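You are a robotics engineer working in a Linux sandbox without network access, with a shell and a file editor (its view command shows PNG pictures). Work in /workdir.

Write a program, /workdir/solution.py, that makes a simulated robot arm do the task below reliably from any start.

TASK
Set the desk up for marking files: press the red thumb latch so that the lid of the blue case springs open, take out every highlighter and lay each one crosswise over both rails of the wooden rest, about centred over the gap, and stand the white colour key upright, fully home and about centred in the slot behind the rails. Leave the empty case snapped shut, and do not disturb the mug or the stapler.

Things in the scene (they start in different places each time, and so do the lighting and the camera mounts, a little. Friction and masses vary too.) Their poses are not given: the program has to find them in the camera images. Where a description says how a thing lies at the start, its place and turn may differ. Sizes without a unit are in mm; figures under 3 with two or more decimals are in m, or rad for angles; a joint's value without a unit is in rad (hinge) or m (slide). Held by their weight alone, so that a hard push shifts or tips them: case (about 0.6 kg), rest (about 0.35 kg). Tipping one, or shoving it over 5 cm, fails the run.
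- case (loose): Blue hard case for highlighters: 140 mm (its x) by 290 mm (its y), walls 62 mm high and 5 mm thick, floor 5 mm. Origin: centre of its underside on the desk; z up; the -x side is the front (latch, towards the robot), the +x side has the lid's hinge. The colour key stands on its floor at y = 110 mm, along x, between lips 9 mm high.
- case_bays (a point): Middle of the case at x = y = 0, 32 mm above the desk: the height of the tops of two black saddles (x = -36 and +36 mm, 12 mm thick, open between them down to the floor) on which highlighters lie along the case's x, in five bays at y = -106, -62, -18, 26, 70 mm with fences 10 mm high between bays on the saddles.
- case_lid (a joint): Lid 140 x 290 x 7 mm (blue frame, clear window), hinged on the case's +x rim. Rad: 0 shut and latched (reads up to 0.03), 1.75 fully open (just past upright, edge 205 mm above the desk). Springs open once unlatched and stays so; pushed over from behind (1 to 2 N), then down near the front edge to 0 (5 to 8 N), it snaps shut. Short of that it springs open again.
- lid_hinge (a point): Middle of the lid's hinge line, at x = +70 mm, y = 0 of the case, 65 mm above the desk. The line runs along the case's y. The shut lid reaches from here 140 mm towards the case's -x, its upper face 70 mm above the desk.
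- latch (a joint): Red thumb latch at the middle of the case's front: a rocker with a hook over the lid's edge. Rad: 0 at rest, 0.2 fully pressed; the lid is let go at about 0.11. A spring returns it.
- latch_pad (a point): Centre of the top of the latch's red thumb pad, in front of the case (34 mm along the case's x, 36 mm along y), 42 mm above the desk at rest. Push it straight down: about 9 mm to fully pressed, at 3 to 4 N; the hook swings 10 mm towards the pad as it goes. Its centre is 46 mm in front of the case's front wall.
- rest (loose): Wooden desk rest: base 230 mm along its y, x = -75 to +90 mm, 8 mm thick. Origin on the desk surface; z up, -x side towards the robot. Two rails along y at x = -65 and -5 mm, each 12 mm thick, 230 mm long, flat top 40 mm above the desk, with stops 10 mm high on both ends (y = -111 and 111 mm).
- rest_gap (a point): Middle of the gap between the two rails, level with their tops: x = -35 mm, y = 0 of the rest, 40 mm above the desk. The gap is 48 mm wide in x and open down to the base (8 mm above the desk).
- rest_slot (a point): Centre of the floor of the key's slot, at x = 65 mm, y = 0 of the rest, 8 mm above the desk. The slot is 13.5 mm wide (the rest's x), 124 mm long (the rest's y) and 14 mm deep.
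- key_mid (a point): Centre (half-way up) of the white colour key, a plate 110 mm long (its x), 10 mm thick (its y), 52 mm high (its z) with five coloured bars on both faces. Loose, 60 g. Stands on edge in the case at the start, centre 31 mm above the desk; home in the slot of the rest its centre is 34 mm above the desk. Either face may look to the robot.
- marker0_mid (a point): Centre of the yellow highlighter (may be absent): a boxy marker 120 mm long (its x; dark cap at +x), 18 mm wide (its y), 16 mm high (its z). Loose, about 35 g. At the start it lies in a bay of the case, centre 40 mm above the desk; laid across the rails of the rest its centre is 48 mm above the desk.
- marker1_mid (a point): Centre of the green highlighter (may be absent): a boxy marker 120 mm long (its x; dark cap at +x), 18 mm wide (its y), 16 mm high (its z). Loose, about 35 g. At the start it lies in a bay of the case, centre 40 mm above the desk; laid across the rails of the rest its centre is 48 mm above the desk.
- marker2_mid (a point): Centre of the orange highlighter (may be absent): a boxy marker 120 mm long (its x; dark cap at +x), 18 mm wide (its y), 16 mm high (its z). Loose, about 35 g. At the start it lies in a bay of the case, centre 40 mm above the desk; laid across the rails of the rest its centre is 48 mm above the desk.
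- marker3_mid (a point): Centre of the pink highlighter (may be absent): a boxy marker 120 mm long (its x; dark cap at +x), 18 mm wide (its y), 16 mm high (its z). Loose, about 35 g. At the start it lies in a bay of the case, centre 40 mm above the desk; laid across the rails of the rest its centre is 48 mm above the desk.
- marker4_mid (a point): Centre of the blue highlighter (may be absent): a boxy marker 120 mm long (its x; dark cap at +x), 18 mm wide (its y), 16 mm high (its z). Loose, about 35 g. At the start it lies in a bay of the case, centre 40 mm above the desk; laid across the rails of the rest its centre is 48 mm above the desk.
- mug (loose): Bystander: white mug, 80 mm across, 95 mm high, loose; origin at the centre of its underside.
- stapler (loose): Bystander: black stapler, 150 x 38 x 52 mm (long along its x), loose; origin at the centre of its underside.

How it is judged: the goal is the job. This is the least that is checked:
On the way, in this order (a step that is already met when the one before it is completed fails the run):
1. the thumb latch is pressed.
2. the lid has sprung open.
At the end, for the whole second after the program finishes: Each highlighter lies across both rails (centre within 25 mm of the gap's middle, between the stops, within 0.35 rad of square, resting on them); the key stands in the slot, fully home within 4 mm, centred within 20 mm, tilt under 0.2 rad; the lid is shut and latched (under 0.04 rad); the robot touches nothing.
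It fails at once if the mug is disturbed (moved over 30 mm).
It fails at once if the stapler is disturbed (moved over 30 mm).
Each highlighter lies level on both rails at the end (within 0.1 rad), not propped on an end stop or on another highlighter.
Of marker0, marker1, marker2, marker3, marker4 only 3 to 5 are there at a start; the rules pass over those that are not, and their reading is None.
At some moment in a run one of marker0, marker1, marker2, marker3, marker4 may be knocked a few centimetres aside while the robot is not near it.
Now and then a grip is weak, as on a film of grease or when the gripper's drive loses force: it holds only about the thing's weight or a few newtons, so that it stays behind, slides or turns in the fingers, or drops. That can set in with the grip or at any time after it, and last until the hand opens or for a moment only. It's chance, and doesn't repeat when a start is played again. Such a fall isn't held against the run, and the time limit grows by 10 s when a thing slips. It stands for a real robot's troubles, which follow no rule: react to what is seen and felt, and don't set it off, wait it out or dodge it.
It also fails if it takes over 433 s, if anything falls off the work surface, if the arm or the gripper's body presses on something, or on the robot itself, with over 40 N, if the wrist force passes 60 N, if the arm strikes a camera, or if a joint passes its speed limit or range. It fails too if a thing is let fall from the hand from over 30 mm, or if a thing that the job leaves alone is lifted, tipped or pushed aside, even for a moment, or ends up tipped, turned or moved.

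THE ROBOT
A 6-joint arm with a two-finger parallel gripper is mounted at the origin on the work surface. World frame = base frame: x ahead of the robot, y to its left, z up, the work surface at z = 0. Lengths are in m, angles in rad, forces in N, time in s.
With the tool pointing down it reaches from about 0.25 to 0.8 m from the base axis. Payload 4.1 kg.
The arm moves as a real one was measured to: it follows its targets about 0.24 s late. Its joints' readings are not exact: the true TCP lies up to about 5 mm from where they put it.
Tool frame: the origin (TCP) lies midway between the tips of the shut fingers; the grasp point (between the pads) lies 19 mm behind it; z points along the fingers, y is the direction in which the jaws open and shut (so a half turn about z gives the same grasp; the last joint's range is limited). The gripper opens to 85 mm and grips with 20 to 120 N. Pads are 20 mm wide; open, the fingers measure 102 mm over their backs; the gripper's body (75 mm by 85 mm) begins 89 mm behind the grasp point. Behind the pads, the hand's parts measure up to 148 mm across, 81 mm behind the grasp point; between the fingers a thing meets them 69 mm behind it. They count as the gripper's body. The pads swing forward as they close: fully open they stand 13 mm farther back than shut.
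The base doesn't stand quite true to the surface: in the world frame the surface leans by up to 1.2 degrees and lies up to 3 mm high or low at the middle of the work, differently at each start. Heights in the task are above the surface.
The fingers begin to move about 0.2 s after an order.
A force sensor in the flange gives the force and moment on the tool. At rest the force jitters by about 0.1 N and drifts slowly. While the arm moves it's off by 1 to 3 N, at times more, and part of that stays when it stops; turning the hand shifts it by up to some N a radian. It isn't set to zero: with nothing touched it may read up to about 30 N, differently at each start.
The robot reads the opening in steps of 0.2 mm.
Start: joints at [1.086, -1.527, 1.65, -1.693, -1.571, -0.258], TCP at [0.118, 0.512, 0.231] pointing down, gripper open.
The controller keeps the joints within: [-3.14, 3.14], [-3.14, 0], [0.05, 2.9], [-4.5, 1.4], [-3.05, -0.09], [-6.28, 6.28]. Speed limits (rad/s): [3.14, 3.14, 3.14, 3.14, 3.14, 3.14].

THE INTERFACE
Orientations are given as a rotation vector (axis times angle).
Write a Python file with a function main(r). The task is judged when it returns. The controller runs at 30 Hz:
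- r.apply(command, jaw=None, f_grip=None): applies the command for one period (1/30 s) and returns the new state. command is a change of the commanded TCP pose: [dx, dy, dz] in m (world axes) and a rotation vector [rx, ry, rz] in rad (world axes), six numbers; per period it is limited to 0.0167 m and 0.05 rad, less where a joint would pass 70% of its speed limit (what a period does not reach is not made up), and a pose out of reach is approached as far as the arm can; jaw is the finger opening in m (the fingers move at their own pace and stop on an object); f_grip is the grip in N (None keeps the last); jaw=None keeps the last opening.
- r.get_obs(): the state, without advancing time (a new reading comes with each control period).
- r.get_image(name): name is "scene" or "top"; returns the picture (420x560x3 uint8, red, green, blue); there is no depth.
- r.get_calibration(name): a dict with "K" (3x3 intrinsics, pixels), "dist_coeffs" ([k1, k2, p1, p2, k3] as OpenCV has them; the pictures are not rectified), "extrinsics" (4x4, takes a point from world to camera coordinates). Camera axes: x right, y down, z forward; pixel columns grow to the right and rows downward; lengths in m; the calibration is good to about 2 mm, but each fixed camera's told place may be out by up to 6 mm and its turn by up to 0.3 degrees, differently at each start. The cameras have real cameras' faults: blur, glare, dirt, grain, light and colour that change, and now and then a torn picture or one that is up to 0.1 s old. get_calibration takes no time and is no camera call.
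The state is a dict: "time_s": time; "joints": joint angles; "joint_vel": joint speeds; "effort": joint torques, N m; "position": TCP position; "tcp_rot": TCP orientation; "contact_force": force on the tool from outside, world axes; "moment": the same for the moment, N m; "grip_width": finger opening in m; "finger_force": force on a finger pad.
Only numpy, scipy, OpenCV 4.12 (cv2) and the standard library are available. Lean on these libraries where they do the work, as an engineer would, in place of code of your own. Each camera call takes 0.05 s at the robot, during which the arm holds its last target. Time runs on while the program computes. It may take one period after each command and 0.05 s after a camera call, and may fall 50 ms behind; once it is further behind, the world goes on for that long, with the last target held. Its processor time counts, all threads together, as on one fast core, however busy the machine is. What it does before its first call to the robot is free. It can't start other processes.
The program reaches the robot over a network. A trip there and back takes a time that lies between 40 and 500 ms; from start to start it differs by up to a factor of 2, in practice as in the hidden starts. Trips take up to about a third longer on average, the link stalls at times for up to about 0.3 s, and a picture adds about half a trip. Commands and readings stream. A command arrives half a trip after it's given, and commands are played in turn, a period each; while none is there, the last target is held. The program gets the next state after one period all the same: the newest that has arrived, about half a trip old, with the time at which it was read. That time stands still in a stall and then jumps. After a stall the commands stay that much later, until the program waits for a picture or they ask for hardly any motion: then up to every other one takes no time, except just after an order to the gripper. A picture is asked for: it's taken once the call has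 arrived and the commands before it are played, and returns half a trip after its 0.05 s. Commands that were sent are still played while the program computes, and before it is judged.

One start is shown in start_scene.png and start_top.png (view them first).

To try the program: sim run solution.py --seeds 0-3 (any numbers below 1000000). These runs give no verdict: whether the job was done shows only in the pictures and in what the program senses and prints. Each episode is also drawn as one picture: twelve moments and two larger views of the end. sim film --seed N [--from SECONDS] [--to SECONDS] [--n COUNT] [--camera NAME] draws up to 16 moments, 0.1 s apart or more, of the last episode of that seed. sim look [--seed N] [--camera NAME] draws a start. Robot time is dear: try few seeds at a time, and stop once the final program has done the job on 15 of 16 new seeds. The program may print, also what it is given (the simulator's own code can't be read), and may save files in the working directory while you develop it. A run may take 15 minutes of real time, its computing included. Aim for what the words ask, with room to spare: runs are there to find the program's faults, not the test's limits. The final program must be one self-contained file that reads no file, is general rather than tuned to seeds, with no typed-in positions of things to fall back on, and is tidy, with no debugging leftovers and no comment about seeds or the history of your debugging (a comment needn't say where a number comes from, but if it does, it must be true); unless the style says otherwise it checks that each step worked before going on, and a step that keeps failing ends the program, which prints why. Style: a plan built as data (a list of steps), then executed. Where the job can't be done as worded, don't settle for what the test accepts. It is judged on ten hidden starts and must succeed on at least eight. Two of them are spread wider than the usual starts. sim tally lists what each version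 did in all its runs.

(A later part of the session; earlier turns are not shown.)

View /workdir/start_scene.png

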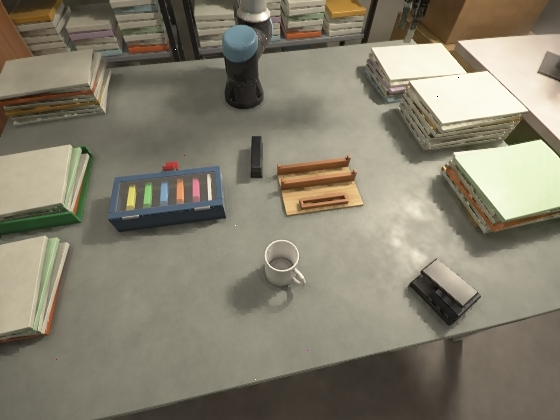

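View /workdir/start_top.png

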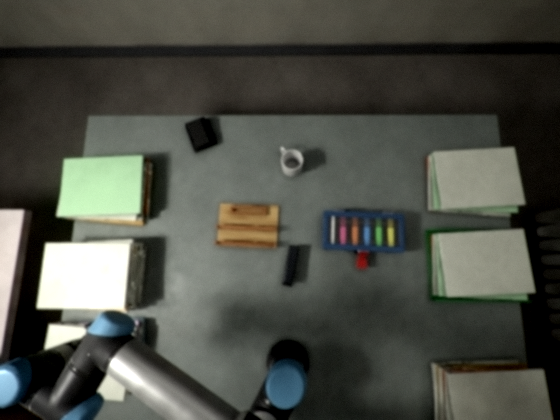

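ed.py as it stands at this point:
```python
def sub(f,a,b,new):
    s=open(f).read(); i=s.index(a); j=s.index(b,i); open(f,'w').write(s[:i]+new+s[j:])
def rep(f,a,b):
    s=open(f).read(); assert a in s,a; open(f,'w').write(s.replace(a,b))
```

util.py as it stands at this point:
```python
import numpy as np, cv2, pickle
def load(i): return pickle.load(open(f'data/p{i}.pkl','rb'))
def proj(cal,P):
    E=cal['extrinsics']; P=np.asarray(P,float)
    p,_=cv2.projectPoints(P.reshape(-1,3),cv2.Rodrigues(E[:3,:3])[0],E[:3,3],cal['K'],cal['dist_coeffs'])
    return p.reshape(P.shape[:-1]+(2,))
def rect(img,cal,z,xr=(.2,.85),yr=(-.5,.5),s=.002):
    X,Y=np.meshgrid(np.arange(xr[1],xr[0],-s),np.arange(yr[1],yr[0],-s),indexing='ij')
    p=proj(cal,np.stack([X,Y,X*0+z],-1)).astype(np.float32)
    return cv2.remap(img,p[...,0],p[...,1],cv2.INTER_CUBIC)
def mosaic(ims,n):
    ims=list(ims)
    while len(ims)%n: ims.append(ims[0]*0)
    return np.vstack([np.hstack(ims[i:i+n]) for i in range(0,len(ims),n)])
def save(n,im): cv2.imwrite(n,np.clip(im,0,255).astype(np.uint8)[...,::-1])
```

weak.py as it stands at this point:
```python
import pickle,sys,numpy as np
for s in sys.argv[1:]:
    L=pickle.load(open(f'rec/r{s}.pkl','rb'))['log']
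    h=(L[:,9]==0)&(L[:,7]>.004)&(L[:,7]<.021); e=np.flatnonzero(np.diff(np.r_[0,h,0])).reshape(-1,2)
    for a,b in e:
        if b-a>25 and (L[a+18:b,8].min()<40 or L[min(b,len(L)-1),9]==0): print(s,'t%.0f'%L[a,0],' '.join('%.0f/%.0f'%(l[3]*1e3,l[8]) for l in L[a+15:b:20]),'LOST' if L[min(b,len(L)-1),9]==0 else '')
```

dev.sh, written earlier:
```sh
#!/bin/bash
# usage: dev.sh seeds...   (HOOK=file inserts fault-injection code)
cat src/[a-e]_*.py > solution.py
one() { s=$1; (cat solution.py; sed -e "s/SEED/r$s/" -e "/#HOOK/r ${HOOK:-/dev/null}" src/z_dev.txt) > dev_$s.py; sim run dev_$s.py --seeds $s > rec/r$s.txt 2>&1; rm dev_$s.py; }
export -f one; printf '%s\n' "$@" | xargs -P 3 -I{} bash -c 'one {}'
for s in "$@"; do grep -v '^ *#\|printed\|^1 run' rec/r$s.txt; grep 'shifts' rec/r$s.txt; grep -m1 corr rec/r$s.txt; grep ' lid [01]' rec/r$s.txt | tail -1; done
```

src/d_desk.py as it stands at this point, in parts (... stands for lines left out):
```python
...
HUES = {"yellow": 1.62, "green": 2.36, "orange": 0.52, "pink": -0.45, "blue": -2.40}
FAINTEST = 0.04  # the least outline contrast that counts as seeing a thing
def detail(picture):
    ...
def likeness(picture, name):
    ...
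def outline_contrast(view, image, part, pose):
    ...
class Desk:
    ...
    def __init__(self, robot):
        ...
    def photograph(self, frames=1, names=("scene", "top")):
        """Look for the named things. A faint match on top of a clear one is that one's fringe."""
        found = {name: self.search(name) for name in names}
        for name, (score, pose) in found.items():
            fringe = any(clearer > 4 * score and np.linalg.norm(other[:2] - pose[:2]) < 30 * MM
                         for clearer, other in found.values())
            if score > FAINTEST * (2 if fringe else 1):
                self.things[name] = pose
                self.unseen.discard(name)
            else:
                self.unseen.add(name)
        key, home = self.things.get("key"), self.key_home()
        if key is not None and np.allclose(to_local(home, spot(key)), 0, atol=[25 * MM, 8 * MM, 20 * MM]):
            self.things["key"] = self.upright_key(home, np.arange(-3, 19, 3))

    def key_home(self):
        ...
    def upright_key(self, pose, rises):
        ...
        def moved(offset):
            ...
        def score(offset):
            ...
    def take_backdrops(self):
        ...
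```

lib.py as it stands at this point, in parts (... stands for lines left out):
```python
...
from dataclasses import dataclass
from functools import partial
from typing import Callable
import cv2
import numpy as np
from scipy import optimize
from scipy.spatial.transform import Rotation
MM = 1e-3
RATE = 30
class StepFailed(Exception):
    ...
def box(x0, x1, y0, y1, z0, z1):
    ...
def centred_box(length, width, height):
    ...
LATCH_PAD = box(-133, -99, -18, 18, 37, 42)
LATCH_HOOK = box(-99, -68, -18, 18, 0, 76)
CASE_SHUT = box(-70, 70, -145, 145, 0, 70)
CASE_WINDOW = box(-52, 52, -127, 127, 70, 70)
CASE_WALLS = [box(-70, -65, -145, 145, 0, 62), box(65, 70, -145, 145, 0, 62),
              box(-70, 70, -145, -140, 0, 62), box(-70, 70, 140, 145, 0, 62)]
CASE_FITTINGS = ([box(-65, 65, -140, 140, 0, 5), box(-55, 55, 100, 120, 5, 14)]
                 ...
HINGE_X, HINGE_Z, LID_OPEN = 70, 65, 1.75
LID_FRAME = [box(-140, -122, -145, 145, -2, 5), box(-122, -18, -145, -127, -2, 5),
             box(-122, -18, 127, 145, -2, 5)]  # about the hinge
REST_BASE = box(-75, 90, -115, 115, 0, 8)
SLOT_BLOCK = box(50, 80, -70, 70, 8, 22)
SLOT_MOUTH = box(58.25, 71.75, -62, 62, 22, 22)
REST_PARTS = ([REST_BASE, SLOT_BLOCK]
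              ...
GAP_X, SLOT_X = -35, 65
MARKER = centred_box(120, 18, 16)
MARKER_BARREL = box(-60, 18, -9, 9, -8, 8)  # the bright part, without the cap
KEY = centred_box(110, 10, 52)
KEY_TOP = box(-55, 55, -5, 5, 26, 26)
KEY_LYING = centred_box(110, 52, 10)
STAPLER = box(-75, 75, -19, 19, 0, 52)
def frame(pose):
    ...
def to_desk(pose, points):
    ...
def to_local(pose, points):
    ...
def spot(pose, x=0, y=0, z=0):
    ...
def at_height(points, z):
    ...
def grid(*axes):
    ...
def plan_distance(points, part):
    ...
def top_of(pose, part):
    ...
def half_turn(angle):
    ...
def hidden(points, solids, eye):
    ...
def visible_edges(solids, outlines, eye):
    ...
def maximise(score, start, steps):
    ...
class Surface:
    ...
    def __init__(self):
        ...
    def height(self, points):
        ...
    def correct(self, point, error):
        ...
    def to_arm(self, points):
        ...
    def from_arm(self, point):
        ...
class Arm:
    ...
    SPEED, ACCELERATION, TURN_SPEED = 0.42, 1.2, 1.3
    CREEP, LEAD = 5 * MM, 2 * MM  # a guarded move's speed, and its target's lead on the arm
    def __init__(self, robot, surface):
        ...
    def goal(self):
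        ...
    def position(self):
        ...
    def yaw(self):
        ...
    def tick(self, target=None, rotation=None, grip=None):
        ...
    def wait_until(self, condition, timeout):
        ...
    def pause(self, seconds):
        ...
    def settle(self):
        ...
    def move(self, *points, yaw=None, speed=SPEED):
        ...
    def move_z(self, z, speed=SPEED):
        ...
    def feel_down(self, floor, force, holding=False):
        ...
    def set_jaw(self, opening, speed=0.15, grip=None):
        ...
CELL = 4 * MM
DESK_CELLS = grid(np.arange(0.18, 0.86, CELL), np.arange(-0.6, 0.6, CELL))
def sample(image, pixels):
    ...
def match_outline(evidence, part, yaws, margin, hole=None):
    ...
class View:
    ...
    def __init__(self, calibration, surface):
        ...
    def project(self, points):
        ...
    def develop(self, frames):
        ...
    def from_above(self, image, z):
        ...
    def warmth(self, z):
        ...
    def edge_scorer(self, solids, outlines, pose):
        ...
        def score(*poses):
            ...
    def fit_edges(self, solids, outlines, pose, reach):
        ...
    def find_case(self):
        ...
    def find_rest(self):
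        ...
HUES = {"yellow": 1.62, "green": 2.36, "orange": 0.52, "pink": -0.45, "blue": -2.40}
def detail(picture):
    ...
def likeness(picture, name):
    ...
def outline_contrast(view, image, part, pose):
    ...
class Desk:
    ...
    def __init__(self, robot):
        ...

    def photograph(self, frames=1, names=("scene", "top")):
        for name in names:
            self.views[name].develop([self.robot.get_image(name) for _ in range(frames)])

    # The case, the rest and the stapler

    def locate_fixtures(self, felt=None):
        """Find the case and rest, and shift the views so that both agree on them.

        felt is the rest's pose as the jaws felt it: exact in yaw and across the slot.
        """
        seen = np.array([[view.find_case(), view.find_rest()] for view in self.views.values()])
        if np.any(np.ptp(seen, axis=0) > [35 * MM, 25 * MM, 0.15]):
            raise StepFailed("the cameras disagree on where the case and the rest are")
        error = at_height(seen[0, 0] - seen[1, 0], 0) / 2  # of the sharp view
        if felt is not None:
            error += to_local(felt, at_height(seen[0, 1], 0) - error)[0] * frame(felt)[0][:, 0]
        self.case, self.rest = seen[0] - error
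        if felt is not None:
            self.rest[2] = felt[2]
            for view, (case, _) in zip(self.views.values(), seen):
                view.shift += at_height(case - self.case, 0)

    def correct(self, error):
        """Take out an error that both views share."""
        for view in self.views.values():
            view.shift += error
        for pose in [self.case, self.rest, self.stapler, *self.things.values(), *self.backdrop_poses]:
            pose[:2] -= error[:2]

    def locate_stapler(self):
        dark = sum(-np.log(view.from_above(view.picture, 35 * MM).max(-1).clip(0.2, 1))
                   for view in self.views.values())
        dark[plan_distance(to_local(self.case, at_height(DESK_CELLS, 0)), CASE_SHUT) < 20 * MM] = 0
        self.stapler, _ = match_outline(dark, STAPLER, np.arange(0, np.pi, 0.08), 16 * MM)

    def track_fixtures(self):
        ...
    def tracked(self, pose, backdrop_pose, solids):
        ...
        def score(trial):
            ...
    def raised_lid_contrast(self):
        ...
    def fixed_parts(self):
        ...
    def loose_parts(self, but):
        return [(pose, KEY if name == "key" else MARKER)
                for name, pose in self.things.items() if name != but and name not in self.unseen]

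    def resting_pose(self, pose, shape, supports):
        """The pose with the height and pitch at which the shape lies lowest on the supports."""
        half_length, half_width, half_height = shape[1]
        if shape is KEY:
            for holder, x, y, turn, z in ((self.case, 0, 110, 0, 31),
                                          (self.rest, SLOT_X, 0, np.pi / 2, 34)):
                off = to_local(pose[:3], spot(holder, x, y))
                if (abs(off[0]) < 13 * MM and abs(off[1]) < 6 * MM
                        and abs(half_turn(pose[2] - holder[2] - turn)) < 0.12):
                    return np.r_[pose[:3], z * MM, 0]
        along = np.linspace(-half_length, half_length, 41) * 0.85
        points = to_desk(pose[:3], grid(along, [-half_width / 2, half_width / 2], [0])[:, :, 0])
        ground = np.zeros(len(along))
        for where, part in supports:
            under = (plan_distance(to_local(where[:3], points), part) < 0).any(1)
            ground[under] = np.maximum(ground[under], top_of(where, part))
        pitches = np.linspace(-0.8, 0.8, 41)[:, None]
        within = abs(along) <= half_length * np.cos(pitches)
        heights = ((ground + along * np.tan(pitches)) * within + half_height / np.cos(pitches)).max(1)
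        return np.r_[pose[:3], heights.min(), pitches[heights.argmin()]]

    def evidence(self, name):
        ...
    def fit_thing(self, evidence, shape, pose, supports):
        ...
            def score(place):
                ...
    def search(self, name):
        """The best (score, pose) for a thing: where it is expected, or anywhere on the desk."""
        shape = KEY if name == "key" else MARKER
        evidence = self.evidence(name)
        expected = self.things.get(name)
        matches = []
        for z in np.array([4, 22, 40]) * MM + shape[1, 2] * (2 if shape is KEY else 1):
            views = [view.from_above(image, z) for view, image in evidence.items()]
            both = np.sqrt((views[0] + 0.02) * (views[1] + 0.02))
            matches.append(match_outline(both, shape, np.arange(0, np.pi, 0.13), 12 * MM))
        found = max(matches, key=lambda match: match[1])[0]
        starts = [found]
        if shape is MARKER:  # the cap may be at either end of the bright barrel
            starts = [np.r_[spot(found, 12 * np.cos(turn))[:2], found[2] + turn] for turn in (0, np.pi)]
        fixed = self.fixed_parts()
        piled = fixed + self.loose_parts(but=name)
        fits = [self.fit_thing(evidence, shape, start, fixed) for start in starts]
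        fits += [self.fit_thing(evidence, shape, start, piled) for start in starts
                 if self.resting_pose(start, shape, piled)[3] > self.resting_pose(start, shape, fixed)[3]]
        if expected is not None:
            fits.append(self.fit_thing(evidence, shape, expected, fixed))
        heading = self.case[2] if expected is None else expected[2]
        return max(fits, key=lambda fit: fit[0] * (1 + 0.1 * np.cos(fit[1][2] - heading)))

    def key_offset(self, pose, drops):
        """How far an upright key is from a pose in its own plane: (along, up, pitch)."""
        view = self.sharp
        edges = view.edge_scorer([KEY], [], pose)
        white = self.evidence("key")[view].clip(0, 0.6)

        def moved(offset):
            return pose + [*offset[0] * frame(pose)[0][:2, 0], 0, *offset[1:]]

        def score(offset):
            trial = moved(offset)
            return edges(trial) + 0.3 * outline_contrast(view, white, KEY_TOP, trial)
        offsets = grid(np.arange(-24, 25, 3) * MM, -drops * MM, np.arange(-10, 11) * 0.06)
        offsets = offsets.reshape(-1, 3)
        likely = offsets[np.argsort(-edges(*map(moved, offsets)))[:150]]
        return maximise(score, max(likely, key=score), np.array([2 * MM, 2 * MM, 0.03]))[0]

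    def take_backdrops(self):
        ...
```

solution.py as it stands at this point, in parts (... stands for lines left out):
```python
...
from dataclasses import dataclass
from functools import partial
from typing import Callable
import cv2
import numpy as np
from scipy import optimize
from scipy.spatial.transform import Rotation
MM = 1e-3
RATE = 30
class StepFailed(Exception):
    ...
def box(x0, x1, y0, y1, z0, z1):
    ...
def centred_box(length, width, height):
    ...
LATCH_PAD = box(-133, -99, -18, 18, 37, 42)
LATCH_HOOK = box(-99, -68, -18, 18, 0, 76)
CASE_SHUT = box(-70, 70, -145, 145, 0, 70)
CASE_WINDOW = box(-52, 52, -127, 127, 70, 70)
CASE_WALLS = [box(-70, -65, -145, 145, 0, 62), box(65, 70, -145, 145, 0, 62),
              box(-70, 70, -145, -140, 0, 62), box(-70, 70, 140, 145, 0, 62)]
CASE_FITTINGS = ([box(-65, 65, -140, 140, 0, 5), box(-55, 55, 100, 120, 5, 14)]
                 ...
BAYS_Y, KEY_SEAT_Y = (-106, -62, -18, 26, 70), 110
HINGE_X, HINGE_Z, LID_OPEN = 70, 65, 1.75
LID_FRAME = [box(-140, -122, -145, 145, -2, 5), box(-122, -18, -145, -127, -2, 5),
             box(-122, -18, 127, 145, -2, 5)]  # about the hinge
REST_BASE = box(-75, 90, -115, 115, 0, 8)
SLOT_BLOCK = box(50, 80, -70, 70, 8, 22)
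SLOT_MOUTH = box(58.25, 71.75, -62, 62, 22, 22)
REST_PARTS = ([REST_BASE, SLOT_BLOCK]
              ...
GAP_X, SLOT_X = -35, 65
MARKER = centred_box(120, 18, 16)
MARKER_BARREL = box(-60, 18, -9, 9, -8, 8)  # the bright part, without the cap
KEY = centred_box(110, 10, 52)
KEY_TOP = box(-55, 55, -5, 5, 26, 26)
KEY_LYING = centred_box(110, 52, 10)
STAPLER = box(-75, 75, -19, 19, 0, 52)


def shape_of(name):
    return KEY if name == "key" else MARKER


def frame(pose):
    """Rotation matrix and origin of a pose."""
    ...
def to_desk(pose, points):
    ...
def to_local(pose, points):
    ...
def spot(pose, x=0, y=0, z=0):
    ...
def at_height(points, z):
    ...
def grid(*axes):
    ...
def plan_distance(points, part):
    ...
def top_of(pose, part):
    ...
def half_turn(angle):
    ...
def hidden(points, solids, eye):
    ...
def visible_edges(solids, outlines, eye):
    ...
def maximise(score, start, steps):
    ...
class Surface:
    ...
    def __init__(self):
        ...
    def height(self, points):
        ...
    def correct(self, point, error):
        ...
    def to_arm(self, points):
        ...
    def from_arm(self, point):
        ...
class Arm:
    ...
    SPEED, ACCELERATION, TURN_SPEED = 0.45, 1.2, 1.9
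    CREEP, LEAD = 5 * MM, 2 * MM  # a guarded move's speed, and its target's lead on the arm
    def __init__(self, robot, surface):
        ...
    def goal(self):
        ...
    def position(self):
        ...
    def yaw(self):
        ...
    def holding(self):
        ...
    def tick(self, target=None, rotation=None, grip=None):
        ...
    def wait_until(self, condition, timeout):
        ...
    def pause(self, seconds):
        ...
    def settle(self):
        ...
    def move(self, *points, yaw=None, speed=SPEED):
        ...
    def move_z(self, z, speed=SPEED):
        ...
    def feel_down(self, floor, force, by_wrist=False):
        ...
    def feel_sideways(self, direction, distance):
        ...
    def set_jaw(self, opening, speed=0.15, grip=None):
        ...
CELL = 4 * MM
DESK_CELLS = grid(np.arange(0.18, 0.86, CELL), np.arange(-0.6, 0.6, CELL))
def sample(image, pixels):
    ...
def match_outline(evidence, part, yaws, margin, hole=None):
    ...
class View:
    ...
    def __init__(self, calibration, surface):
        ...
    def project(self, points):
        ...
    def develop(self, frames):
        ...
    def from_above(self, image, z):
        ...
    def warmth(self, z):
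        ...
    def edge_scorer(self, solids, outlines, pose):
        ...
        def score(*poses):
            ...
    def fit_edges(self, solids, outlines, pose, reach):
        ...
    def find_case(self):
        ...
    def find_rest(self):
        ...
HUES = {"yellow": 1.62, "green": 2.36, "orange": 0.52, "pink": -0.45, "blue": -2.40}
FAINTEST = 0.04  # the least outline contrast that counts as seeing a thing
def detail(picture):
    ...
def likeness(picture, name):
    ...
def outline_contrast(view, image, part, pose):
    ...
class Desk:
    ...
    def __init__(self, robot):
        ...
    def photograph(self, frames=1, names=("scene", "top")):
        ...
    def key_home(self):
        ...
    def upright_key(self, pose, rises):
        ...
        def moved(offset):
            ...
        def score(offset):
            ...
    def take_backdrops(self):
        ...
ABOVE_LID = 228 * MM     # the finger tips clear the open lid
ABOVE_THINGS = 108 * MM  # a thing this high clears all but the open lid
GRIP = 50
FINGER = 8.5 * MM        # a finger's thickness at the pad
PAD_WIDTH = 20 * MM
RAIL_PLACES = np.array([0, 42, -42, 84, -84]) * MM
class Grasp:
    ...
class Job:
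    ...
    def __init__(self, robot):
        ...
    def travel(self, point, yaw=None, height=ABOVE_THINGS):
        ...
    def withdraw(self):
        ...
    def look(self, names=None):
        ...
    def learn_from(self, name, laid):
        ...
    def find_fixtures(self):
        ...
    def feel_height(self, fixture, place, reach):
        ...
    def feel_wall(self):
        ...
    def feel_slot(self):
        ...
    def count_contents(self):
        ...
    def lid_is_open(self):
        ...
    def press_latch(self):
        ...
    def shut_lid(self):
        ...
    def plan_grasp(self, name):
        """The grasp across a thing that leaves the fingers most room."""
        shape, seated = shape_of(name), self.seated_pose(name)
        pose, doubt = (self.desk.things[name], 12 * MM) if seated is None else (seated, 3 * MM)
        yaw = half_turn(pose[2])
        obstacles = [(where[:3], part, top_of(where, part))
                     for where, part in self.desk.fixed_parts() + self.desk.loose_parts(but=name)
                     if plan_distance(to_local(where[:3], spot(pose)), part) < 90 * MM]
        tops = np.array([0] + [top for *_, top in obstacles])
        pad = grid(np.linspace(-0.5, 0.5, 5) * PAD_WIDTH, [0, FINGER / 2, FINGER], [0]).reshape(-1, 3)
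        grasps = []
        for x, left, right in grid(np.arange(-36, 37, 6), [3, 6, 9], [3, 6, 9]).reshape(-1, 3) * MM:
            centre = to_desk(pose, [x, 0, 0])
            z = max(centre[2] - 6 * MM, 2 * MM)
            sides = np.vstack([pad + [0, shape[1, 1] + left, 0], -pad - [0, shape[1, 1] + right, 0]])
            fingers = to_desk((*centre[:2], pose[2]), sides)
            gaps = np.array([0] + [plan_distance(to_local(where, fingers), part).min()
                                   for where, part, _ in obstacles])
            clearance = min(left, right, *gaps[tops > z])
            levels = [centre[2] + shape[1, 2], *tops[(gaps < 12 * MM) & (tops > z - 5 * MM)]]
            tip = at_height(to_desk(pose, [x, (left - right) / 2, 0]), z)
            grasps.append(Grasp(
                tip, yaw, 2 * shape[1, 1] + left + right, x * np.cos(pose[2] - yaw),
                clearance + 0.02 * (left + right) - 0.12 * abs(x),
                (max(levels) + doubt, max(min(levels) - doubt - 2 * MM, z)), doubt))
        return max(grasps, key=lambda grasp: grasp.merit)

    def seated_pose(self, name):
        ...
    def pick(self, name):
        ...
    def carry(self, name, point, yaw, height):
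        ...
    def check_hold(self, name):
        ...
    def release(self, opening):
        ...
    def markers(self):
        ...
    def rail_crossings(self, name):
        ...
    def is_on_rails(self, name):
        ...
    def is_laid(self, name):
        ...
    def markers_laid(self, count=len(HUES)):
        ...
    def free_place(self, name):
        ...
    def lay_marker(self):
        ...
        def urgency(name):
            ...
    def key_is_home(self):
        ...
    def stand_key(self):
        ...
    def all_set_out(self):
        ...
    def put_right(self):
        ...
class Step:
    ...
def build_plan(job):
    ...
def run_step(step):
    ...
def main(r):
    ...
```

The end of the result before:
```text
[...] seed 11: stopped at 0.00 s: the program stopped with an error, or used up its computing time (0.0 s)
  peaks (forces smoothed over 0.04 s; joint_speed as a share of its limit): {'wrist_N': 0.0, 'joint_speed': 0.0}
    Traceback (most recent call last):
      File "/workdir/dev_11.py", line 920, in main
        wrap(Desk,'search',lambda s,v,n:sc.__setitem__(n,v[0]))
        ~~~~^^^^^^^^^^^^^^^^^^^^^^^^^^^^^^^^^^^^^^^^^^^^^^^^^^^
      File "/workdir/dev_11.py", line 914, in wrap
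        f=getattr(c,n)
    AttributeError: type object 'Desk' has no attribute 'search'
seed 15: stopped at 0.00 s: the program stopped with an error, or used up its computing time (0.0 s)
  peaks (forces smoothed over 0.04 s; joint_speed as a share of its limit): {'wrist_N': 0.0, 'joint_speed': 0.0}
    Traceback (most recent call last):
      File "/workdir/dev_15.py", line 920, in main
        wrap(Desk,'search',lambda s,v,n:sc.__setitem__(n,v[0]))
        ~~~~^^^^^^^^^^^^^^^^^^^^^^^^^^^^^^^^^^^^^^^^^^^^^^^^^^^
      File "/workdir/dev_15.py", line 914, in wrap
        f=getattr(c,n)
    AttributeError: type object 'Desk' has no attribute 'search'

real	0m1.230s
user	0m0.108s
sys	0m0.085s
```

```bash
cd /workdir; python3 - <<'E'
from ed import *
D='src/d_desk.py'; old=open('lib.py').read(); s=open(D).read()
i=s.index('        """Look for the named things')
mid=old[old.index("        for name in names:\n            self.views[name].develop"):old.index("    def key_offset")]
open(D,'w').write(s[:i]+mid+"    def locate_things(self, names):\n"+s[i:])
rep(D,"(self.case, 0, 110, 0, 31)","(self.case, 0, KEY_SEAT_Y, 0, 31)")
rep(D,'KEY if name == "key" else MARKER','shape_of(name)')
sub(D,"    def locate_fixtures","    def locate_stapler",'''    def locate_fixtures(self, felt_rest=None, felt_wall=None):
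        """Find the case and the rest, and make both views agree with what the arm has felt.

        felt_rest is a pose of the rest that is exact in yaw and across the slot;
        felt_wall is a point on one of the case's two short walls.
        """
        seen = np.array([[view.find_case(), view.find_rest()] for view in self.views.values()])
        apart = seen[0] - seen[1]
        if np.any(abs(apart) > [45 * MM, 30 * MM, 0.15]):
            raise StepFailed("the cameras disagree on where the case and the rest are")
        if felt_rest is None:  # in the top view the rails' shadows blur the rest's x
            self.case, self.rest = seen[0] - np.array([apart[0, 0], apart[:, 1].mean(), 0]) / 2
            return
        case, rest = seen[0]
        wall = to_local(case, felt_wall)[1]
        error = np.linalg.solve(
            [frame(felt_rest)[0][:2, 0], frame(case)[0][:2, 1]],
            [to_local(felt_rest, spot(rest))[0], np.copysign(CASE_SHUT[1, 1], wall) - wall])
        self.case, self.rest = seen[0] - [*error, 0]
        self.rest[2] = felt_rest[2]
        for view, (case, _) in zip(self.views.values(), seen):
            view.shift[0] += at_height(case - self.case, 0)

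    def correct_at_rest(self, error):
        """Take out an error that both views have at the rest and not at the case."""
        share = np.polyfit([self.case[1], self.rest[1]], [0, 1], 1)
        for view in self.views.values():
            view.shift += np.outer(share[::-1], error)
        for pose in [self.rest, self.backdrop_poses[1], self.stapler, *self.things.values()]:
            pose[:2] -= error[:2] * np.polyval(share, pose[1])

''')
E
cp -r src src_bak; time HOOK=hook_drop.txt ./dev.sh 7 11 15
```

```text
seed 7: ran (268.81 s, 16.32 s of it while the program computed)
  peaks (forces smoothed over 0.04 s; joint_speed as a share of its limit): {'wrist_N': 24.96, 'joint_speed': 0.56}
    INJECT drop 90
    lay highlighter 1: the green thing slipped out of the fingers
    INJECT drop 140
    stand the key in the slot: the pictures do not show it done
    Done: highlighters green, orange, blue laid, key in the slot, case shut.
seed 7 drawn, picture: /workdir/pics/film_39_7.png
    # shifts [array([-3.7,  0. ,  0. ]), array([ 2.9, -7.3,  0. ])] [ 476.4 -280.2 -115. ] [494.6 163.9 126.6]
    # corr 1.2
    # 265 lid 0.95 g 0.29 R-30,8,48 -0.01| o 0.19 R-33,87,48 0.00| b 0.20 R-36,-20,48 -0.00| k 0.59 R65,3,33 1.57 p-0.01| C[-1.7 -0.9 -4. ]
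seed 11: stopped at 372.35 s: the program stopped with an error, or used up its computing time (372.35 s, 22.98 s of it while the program computed)
  peaks (forces smoothed over 0.04 s; joint_speed as a share of its limit): {'wrist_N': 29.88, 'joint_speed': 0.57}
    Traceback (most recent call last):
      File "/workdir/dev_11.py", line 1102, in main
        finally: pickle.dump(dict(rec=rec,log=np.array(log),cal={c:r.get_calibration(c) for c in('scene','top')}),open('rec/r11.pkl','wb'))
                 ~~~~~~~~~~~^^^^^^^^^^^^^^^^^^^^^^^^^^^^^^^^^^^^^^^^^^^^^^^^^^^^^^^^^^^^^^^^^^^^^^^^^^^^^^^^^^^^^^^^^^^^^^^^^^^^^^^^^^^^^^^
    OSError: [Errno 27] File too large
    lay highlighter 1: no sound grip on the orange thing: 0 mm, 0 N
    lay highlighter 1: no sound grip on the orange thing: 0 mm, 1 N
    INJECT drop 147
    lay highlighter 2: the orange thing slipped out of the fingers
    lay highlighter 2: the orange thing slipped out of the fingers
    the key did not go in; putting it back
    stand the key in the slot: the pictures do not show it done
    the arm did not reach its target
    stand the key in the slot: the arm did not reach its target
    stand the key in the slot: no sound grip on the key thing: 0 mm, 0 N
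    stand the key in the slot: no sound grip on the key thing: 0 mm, 0 N
    Stopped: 'stand the key in the slot' failed 4 times; no sound grip on the key thing: 0 mm, 0 N.
seed 11 drawn, picture: /workdir/pics/film_41_11.png
    # shifts [array([-3.5, -6.7,  0. ]), array([-8.1, -4. ,  0. ])] [ 462.5  278.7 -185.4] [ 459.5 -136.9 -146.9]
    # corr -1.2
    # 370 lid 1.37 y 0.12 R-40,-1,48 0.07| o 0.08 R-21,27,48 -3.10| b 0.16 R-36,-39,48 0.06| k 0.09 R6,76,58 1.50 p0.44| C[ 4.5 11.8 13. ] R[-16.5   1.7  43.1]
seed 15: ran (224.86 s, 14.84 s of it while the program computed)
  peaks (forces smoothed over 0.04 s; joint_speed as a share of its limit): {'wrist_N': 26.79, 'joint_speed': 0.56}
    INJECT drop 84
    INJECT drop 112
    the arm did not reach its target
    lay highlighter 2: the arm did not reach its target
    INJECT drop 167
    Done: highlighters yellow, green, blue laid, key in the slot, case shut.
seed 15 drawn, picture: /workdir/pics/film_40_15.png
    # shifts [array([ 0.5, -2.8,  0. ]), array([-3. ,  0.7,  0. ])] [ 441.2  287.9 -181.7] [ 433.8 -191.2  -64. ]
    # corr 1.6
    # 221 lid 1.03 y 0.26 R-39,95,48 -0.03| g 0.33 R-34,-41,48 -0.01| b 0.18 R-32,26,48 0.04| k 0.65 R65,0,34 1.57 p-0.01|

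real	5m48.642s
user	0m0.159s
sys	0m0.044s
```

```bash
cd /workdir; cat rec/r11.txt rec/r7.txt rec/r15.txt | cut -c1-200; sim film --seed 11 --from 215 --to 340 --n 16
```

```text
seed 11: stopped at 372.35 s: the program stopped with an error, or used up its computing time (372.35 s, 22.98 s of it while the program computed)
  peaks (forces smoothed over 0.04 s; joint_speed as a share of its limit): {'wrist_N': 29.88, 'joint_speed': 0.57}
  printed:
    Traceback (most recent call last):
      File "/workdir/dev_11.py", line 1102, in main
        finally: pickle.dump(dict(rec=rec,log=np.array(log),cal={c:r.get_calibration(c) for c in('scene','top')}),open('rec/r11.pkl','wb'))
                 ~~~~~~~~~~~^^^^^^^^^^^^^^^^^^^^^^^^^^^^^^^^^^^^^^^^^^^^^^^^^^^^^^^^^^^^^^^^^^^^^^^^^^^^^^^^^^^^^^^^^^^^^^^^^^^^^^^^^^^^^^^
    OSError: [Errno 27] File too large
    # feel 13 52.0 64.2 w0.0 f2
    # feel 33 22.0 43.0 w-0.0 f4
    # feel 38 15.0 23.1 w-0.0 f3
    # feel 46 11.5 None w59.9 f0
    # shifts [array([-3.5, -6.7,  0. ]), array([-8.1, -4. ,  0. ])] [ 462.5  278.7 -185.4] [ 459.5 -136.9 -146.9]
    # feel 65 32.0 34.2 w-0.0 f5
    # 68 lid 1.36 C[ 3.6 -0.6 -3. ]
    # 68 lid 1.37 y 0.06 C-5,-18,40 0.04| (g 0.001) o 0.04 C-35,-91,55 2.89 p-0.56| (p 0.035) b 0.05 C5,72,45 -0.01 p0.12| k 0.06 C0,95,68 -2.85|
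    # feel 84 48.6 None w36.1 f0
    # 90 lid 1.37 y 0.06 C-4,-19,40 0.02| o 0.04 C-37,-91,54 2.89 p-0.52| b 0.06 C-4,72,46 -0.01 p0.12| k 0.05 C1,95,68 -2.86|
    lay highlighter 1: no sound grip on the orange thing: 0 mm, 0 N
    # feel 102 48.1 None w36.1 f0
    # 108 lid 1.33 y 0.07 C-5,-19,40 0.01| o 0.04 C-39,-99,54 2.90 p-0.52| b 0.07 C4,74,40 -0.10| k 0.42 C-0,110,31 3.13| C[ 4.2  7.5 -2.6]
    lay highlighter 1: no sound grip on the orange thing: 0 mm, 1 N
    # feel 116 43.0 None w36.1 f0
    # feel 125 38.0 48.7 w13.3 f56
    # 131 lid 1.35 y 0.12 R-38,-1,48 0.04| o 0.09 C-37,-105,49 -3.07 p-0.64| b 0.05 C-7,73,46 -0.03 p0.12| k 0.35 C-1,109,31 3.12| C[ 4.2  7.5 -2.6]
    # corr -1.2
    # feel 145 43.2 None w36.1 f0
    INJECT drop 147
    # 151 lid 1.34 y 0.11 R-39,-1,48 0.05| o 0.08 C-36,-103,51 -2.98 p-0.64| b 0.05 C4,74,45 0.02 p0.12| k 0.37 C-1,110,31 3.13| C[ 4.2  7.5 -2.6]
    lay highlighter 2: the orange thing slipped out of the fingers
    # feel 165 45.1 None w36.1 f0
    # 171 lid 1.35 y 0.12 R-39,-1,48 0.04| o 0.08 C-36,-104,49 -3.04 p-0.64| b 0.05 C-5,72,45 -0.01 p0.12| k 0.35 C1,109,31 3.12| C[ 4.5 11.8 13. ]
    lay highlighter 2: the orange thing slipped out of the fingers
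    # feel 185 43.2 None w36.1 f0
    # feel 201 38.0 49.1 w18.9 f46
    # 207 lid 1.36 y 0.15 R-35,-1,48 0.05| o 0.12 R-24,43,48 3.03| b 0.07 C12,74,40 -0.03| k 0.52 C1,110,31 3.14| C[ 4.5 11.8 13. ]
    # corr 0.4
    # feel 217 43.0 None w36.1 f0
    # feel 229 38.0 41.9 w14.4 f50
    # 235 lid 1.35 y 0.16 R-35,1,48 0.05| o 0.12 R-24,42,48 3.04| b 0.16 R-35,-39,48 0.06| k 0.53 C1,110,31 3.13| C[ 4.5 11.8 13. ]
    # corr 1.0
    # feel 244 52.0 None w28.0 f0
    # feel 257 24.5 41.8 w7.5 f52
    # feel 261 24.5 42.0 w7.5 f51
    # feel 265 24.5 42.1 w7.5 f51
    # feel 268 24.5 42.0 w7.5 f51
    # feel 272 24.5 42.1 w7.5 f51
    # feel 276 24.5 42.0 w7.5 f51
    # feel 280 24.5 41.9 w7.5 f51
    the key did not go in; putting it back
    # feel 295 25.0 None w7.5 f51
    # 299 lid 1.34 y 0.20 R-34,-0,48 0.02| o 0.11 R-24,29,48 -3.13| b 0.15 R-36,-39,48 0.06| k 0.42 C1,110,31 3.13| C[ 4.5 11.8 13. ] R[-14.6   1.7  37.6]
    stand the key in the slot: the pictures do not show it done
    # feel 308 52.0 None w28.0 f0
    the arm did not reach its target
    # 329 lid 1.37 y 0.14 R-37,-1,48 0.08| o 0.08 R-21,27,48 -3.13| b 0.16 R-35,-39,48 0.07| k 0.08 R3,64,71 1.40 p0.56| C[ 4.5 11.8 13. ] R[-16.5   1.7  43.1]
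    stand the key in the slot: the arm did not reach its target
    # feel 342 82.7 None w28.0 f0
    # 349 lid 1.37 y 0.12 R-40,-1,48 0.08| o 0.09 R-21,27,48 -3.10| b 0.16 R-36,-39,48 0.06| k 0.07 R5,75,66 1.45 p0.48| C[ 4.5 11.8 13. ] R[-16.5   1.7  43.1]
    stand the key in the slot: no sound grip on the key thing: 0 mm, 0 N
    # feel 363 77.7 None w28.0 f0
    # 370 lid 1.37 y 0.12 R-40,-1,48 0.07| o 0.08 R-21,27,48 -3.10| b 0.16 R-36,-39,48 0.06| k 0.09 R6,76,58 1.50 p0.44| C[ 4.5 11.8 13. ] R[-16.5   1.7  43.1]
    stand the key in the slot: no sound grip on the key thing: 0 mm, 0 N
    Stopped: 'stand the key in the slot' failed 4 times; no sound grip on the key thing: 0 mm, 0 N.
seed 11 drawn, picture: /workdir/pics/film_41_11.png
1 run
seed 7: ran (268.81 s, 16.32 s of it while the program computed)
  peaks (forces smoothed over 0.04 s; joint_speed as a share of its limit): {'wrist_N': 24.96, 'joint_speed': 0.56}
  printed:
    # feel 16 52.0 66.4 w0.0 f3
    # feel 31 22.0 46.4 w0.0 f5
    # feel 37 15.0 23.3 w-0.0 f3
    # feel 45 11.5 None w59.9 f0
    # shifts [array([-3.7,  0. ,  0. ]), array([ 2.9, -7.3,  0. ])] [ 476.4 -280.2 -115. ] [494.6 163.9 126.6]
    # feel 66 32.0 33.1 w-0.0 f5
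    # 72 lid 1.42 C[ 4.8 -0.7 12.7]
    # 72 lid 1.42 (y 0.009) g 0.28 C-2,71,40 -0.01| o 0.20 C-6,-17,40 -0.00| (p 0.006) b 0.17 C-2,-59,40 0.03| k 0.66 C-1,111,31 3.13|
    # feel 87 43.0 None w36.1 f0
    INJECT drop 90
    # 96 lid 1.42 g 0.28 C-2,72,40 -0.00| o 0.20 C-6,-17,40 -0.00| b 0.17 C-3,-59,40 0.02| k 0.67 C-0,111,31 3.13|
    lay highlighter 1: the green thing slipped out of the fingers
    # feel 109 43.0 None w36.1 f0
    # feel 120 38.0 42.1 w14.4 f49
    # 125 lid 1.43 g 0.29 R-32,1,48 -0.07| o 0.21 C-6,-17,40 0.01| b 0.17 C-3,-59,40 0.02| k 0.66 C-1,111,31 3.13|
    # corr 1.2
    # feel 135 43.0 None w36.1 f0
    INJECT drop 140
    # 145 lid 1.44 g 0.28 R-30,8,48 -0.00| o 0.20 C-6,-17,40 0.01| b 0.21 R-36,-20,48 -0.01| k 0.67 C-1,111,31 3.13|
    # feel 155 43.0 None w36.1 f0
    # feel 166 38.0 42.0 w14.4 f49
    # 171 lid 1.44 g 0.29 R-31,9,48 -0.01| o 0.19 R-33,87,48 -0.00| b 0.21 R-36,-20,48 -0.01| k 0.67 C-1,111,31 3.13|
    # corr 1.5
    # feel 182 52.0 None w28.0 f0
    # feel 199 36.2 42.1 w7.5 f51
    # 204 lid 1.44 g 0.29 R-30,9,48 -0.01| o 0.19 R-33,86,48 0.00| b 0.20 R-35,-20,48 -0.00| k 0.52 R65,9,41 1.57 p-0.16|
    stand the key in the slot: the pictures do not show it done
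    # feel 220 52.7 None w28.0 f0
    # feel 238 34.0 36.0 w7.5 f51
    # 243 lid 1.43 g 0.29 R-31,9,48 -0.01| o 0.19 R-33,86,48 -0.01| b 0.21 R-36,-20,48 -0.00| k 0.59 R65,4,33 1.57 p-0.01|
    # feel 259 70.0 None w0.0 f0
    # 265 lid 0.95 g 0.29 R-30,8,48 -0.01| o 0.19 R-33,87,48 0.00| b 0.20 R-36,-20,48 -0.00| k 0.59 R65,3,33 1.57 p-0.01| C[-1.7 -0.9 -4. ]
    Done: highlighters green, orange, blue laid, key in the slot, case shut.
seed 7 drawn, picture: /workdir/pics/film_39_7.png
1 run
seed 15: ran (224.86 s, 14.84 s of it while the program computed)
  peaks (forces smoothed over 0.04 s; joint_speed as a share of its limit): {'wrist_N': 26.79, 'joint_speed': 0.56}
  printed:
    # feel 12 52.0 72.1 w-0.0 f4
    # feel 32 22.0 32.1 w0.0 f5
    # feel 38 15.0 22.4 w0.0 f3
    # feel 45 11.5 None w59.9 f0
    # shifts [array([ 0.5, -2.8,  0. ]), array([-3. ,  0.7,  0. ])] [ 441.2  287.9 -181.7] [ 433.8 -191.2  -64. ]
    # feel 64 32.0 34.5 w-0.0 f5
    # 68 lid 1.29 C[ 2.6 -0.2 -3.1]
    # 68 lid 1.28 y 0.19 C2,-62,40 -0.00| g 0.21 C5,-105,40 0.02| (o 0.001) (p 0.007) b 0.12 C1,-18,40 -0.01| k 0.65 C-3,110,31 3.13|
    # feel 79 43.0 None w36.1 f0
    INJECT drop 84
    # feel 90 38.0 None w0.0 f0
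    # 95 lid 1.28 y 0.18 C2,-63,40 0.00| g 0.21 C5,-105,40 0.01| b 0.18 R-32,23,48 -0.04| k 0.65 C-3,110,31 3.13|
    # feel 107 43.0 None w36.1 f0
    INJECT drop 112
    the arm did not reach its target
    # 123 lid 1.31 y 0.17 C2,-61,40 -0.04| g 0.34 R-34,-25,48 -0.25| b 0.18 R-32,23,48 -0.03| k 0.65 C-3,110,31 3.13|
    lay highlighter 2: the arm did not reach its target
    # feel 137 42.0 None w36.1 f0
    # feel 148 38.0 42.4 w14.4 f49
    # 154 lid 1.31 y 0.17 C1,-62,40 -0.01| g 0.34 R-34,-40,48 -0.01| b 0.18 R-33,23,48 -0.03| k 0.64 C-3,110,31 3.13|
    # corr 1.6
    # feel 162 43.0 None w36.1 f0
    INJECT drop 167
    # 172 lid 1.32 y 0.26 R-37,95,48 -0.03| g 0.33 R-34,-41,48 -0.01| b 0.18 R-35,26,48 0.05| k 0.65 C-3,110,31 3.14|
    # feel 181 52.0 None w28.0 f0
    # feel 197 24.0 28.3 w7.5 f51
    # 203 lid 1.34 y 0.25 R-37,95,48 -0.03| g 0.33 R-35,-41,48 -0.02| b 0.18 R-32,26,48 0.04| k 0.66 R65,0,34 1.57 p-0.02|
    # feel 217 70.0 None w-0.0 f1
    # 221 lid 1.03 y 0.26 R-39,95,48 -0.03| g 0.33 R-34,-41,48 -0.01| b 0.18 R-32,26,48 0.04| k 0.65 R65,0,34 1.57 p-0.01|
    Done: highlighters yellow, green, blue laid, key in the slot, case shut.
seed 15 drawn, picture: /workdir/pics/film_40_15.png
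1 run
picture: /workdir/pics/part_0_11.png
```

View /workdir/pics/part_0_11.png

```bash
cd /workdir; ls -la rec/r11.pkl; cat > rp.py <<'E'
from solution import *; import pickle,pickletools
from util import save,mosaic,load
cv2.setNumThreads(1); np.set_printoptions(precision=1,suppress=True,linewidth=220)
def recs(s):
    d=pickle.load(open(f'rec/r{s}.pkl','rb'))
    class R:
        def get_calibration(s,n): return d['cal'][n]
    for t,b in d['rec']:
        q=pickle.loads(b); D=Desk(R()); D.surface.plane=q.pop('plane'); V=q.pop('V'); D.__dict__.update(q)
        for k,(sh,p,b) in V.items():
            v=D.views[k]; v.shift=sh if sh.ndim==2 else np.array([sh,sh*0])
            if p.dtype==np.uint8: v.develop([p])
            else:
                v.picture=p.astype(np.float32); log=np.log(cv2.GaussianBlur(v.picture,(0,0),.7)+.15); v.edge_picture=log-.7*log.mean(-1,keepdims=True)
        yield t,D
def show(D,c):
    m=(D.case+D.rest)/2; v=D.views[c]
    return sample(v.picture,v.project(at_height(grid(m[0]+np.arange(.14,-.15,-.0013),m[1]+np.arange(.42,-.42,-.0013)),.04)))*110
E
python3 - <<'E'
from rp import *
L=[]
try:
    for op,a,_ in pickletools.genops(open('rec/r11.pkl','rb')):
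        if isinstance(a,bytes) and len(a)>1e6: L.append((str(len(L)),a))
except Exception as e: pass
pickle.dump(dict(rec=L,cal=load(11)['cal']),open('rec/r11x.pkl','wb'))
R=list(recs('11x')); print(len(R))
save('b.png',mosaic([show(R[i][1],c) for i in(0,1,2,4,7,9,10) for c in('scene','top')],2))
L=pickle.load(open('rec/r15.pkl','rb'))['log']; print((L[L[:,0]>111.5][:200:10]*[1,1e3,1e3,1e3,1,1,1,1e3,1,1])[:,:9])
E
python3 weak.py 7
```

View /workdir/b.png

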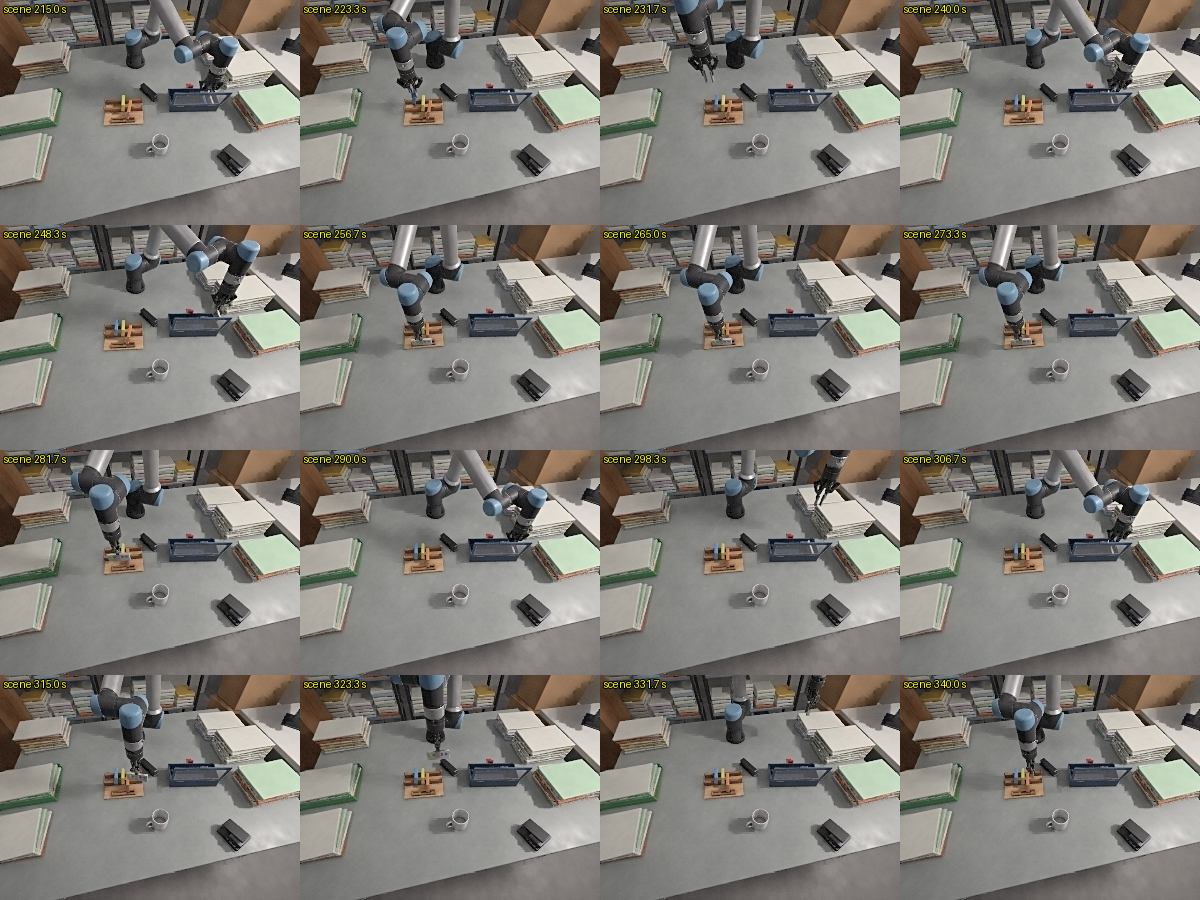

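```text
-rw-r--r-- 1 agent agent 67108864 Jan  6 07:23 rec/r11.pkl
11
[[ 111.5  406.9 -136.7  108.1    0.3   -3.1    0.8   14.4   49. ]
 [ 111.8  398.3 -216.3  108.     1.1   -4.3    1.6   14.4   49. ]
 [ 112.1  396.4 -229.5  108.     0.5   -2.4    1.8   21.     0. ]
 [ 112.5  396.2 -230.8  108.     0.1   -2.7    1.9    1.4    0. ]
 [ 112.8  396.4 -231.1   97.     0.2   -3.1    2.8    0.     0. ]
 [ 113.2  396.2 -230.9   61.2   -0.    -3.5    1.4    0.     0. ]
 [ 113.5  396.5 -231.9   54.8   -5.7   -3.9   25.1   -0.    11.3]
 [ 113.8  396.7 -232.3   54.5   -6.7   -4.5   28.    -0.    12.8]
 [ 114.2  396.6 -232.3   54.5   -6.6   -4.3   28.1   -0.    12.9]
 [ 114.5  396.6 -232.3   54.5   -6.6   -4.2   28.1   -0.    13. ]
 [ 114.8  396.7 -232.3   54.5   -6.8   -4.4   28.5   -0.    13. ]
 [ 115.2  396.6 -232.3   54.5   -6.7   -4.3   28.3   -0.    13. ]
 [ 115.5  396.6 -232.3   54.5   -6.9   -4.3   28.4   -0.    13. ]
 [ 115.8  396.6 -232.3   54.5   -6.8   -4.2   28.3   -0.    13. ]
 [ 116.2  396.6 -232.    54.9   -2.3   -3.9   18.2   -0.     8.2]
 [ 116.5  396.5 -231.2   86.3    0.9   -3.5    0.8    0.     0. ]
 [ 116.8  397.4 -232.2  170.7    0.6   -3.7    0.9    0.     0. ]
 [ 117.2  396.  -229.9  220.     0.1   -3.8    2.2    0.     0. ]
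 [ 117.5  384.  -197.6  226.3    0.1   -4.3    1.5    0.     0. ]
 [ 117.7  367.5 -151.9  227.    -0.7   -3.3    1.7    0.     0. ]]
7 t137 34/49 64/49 108/55 108/55 108/55
```

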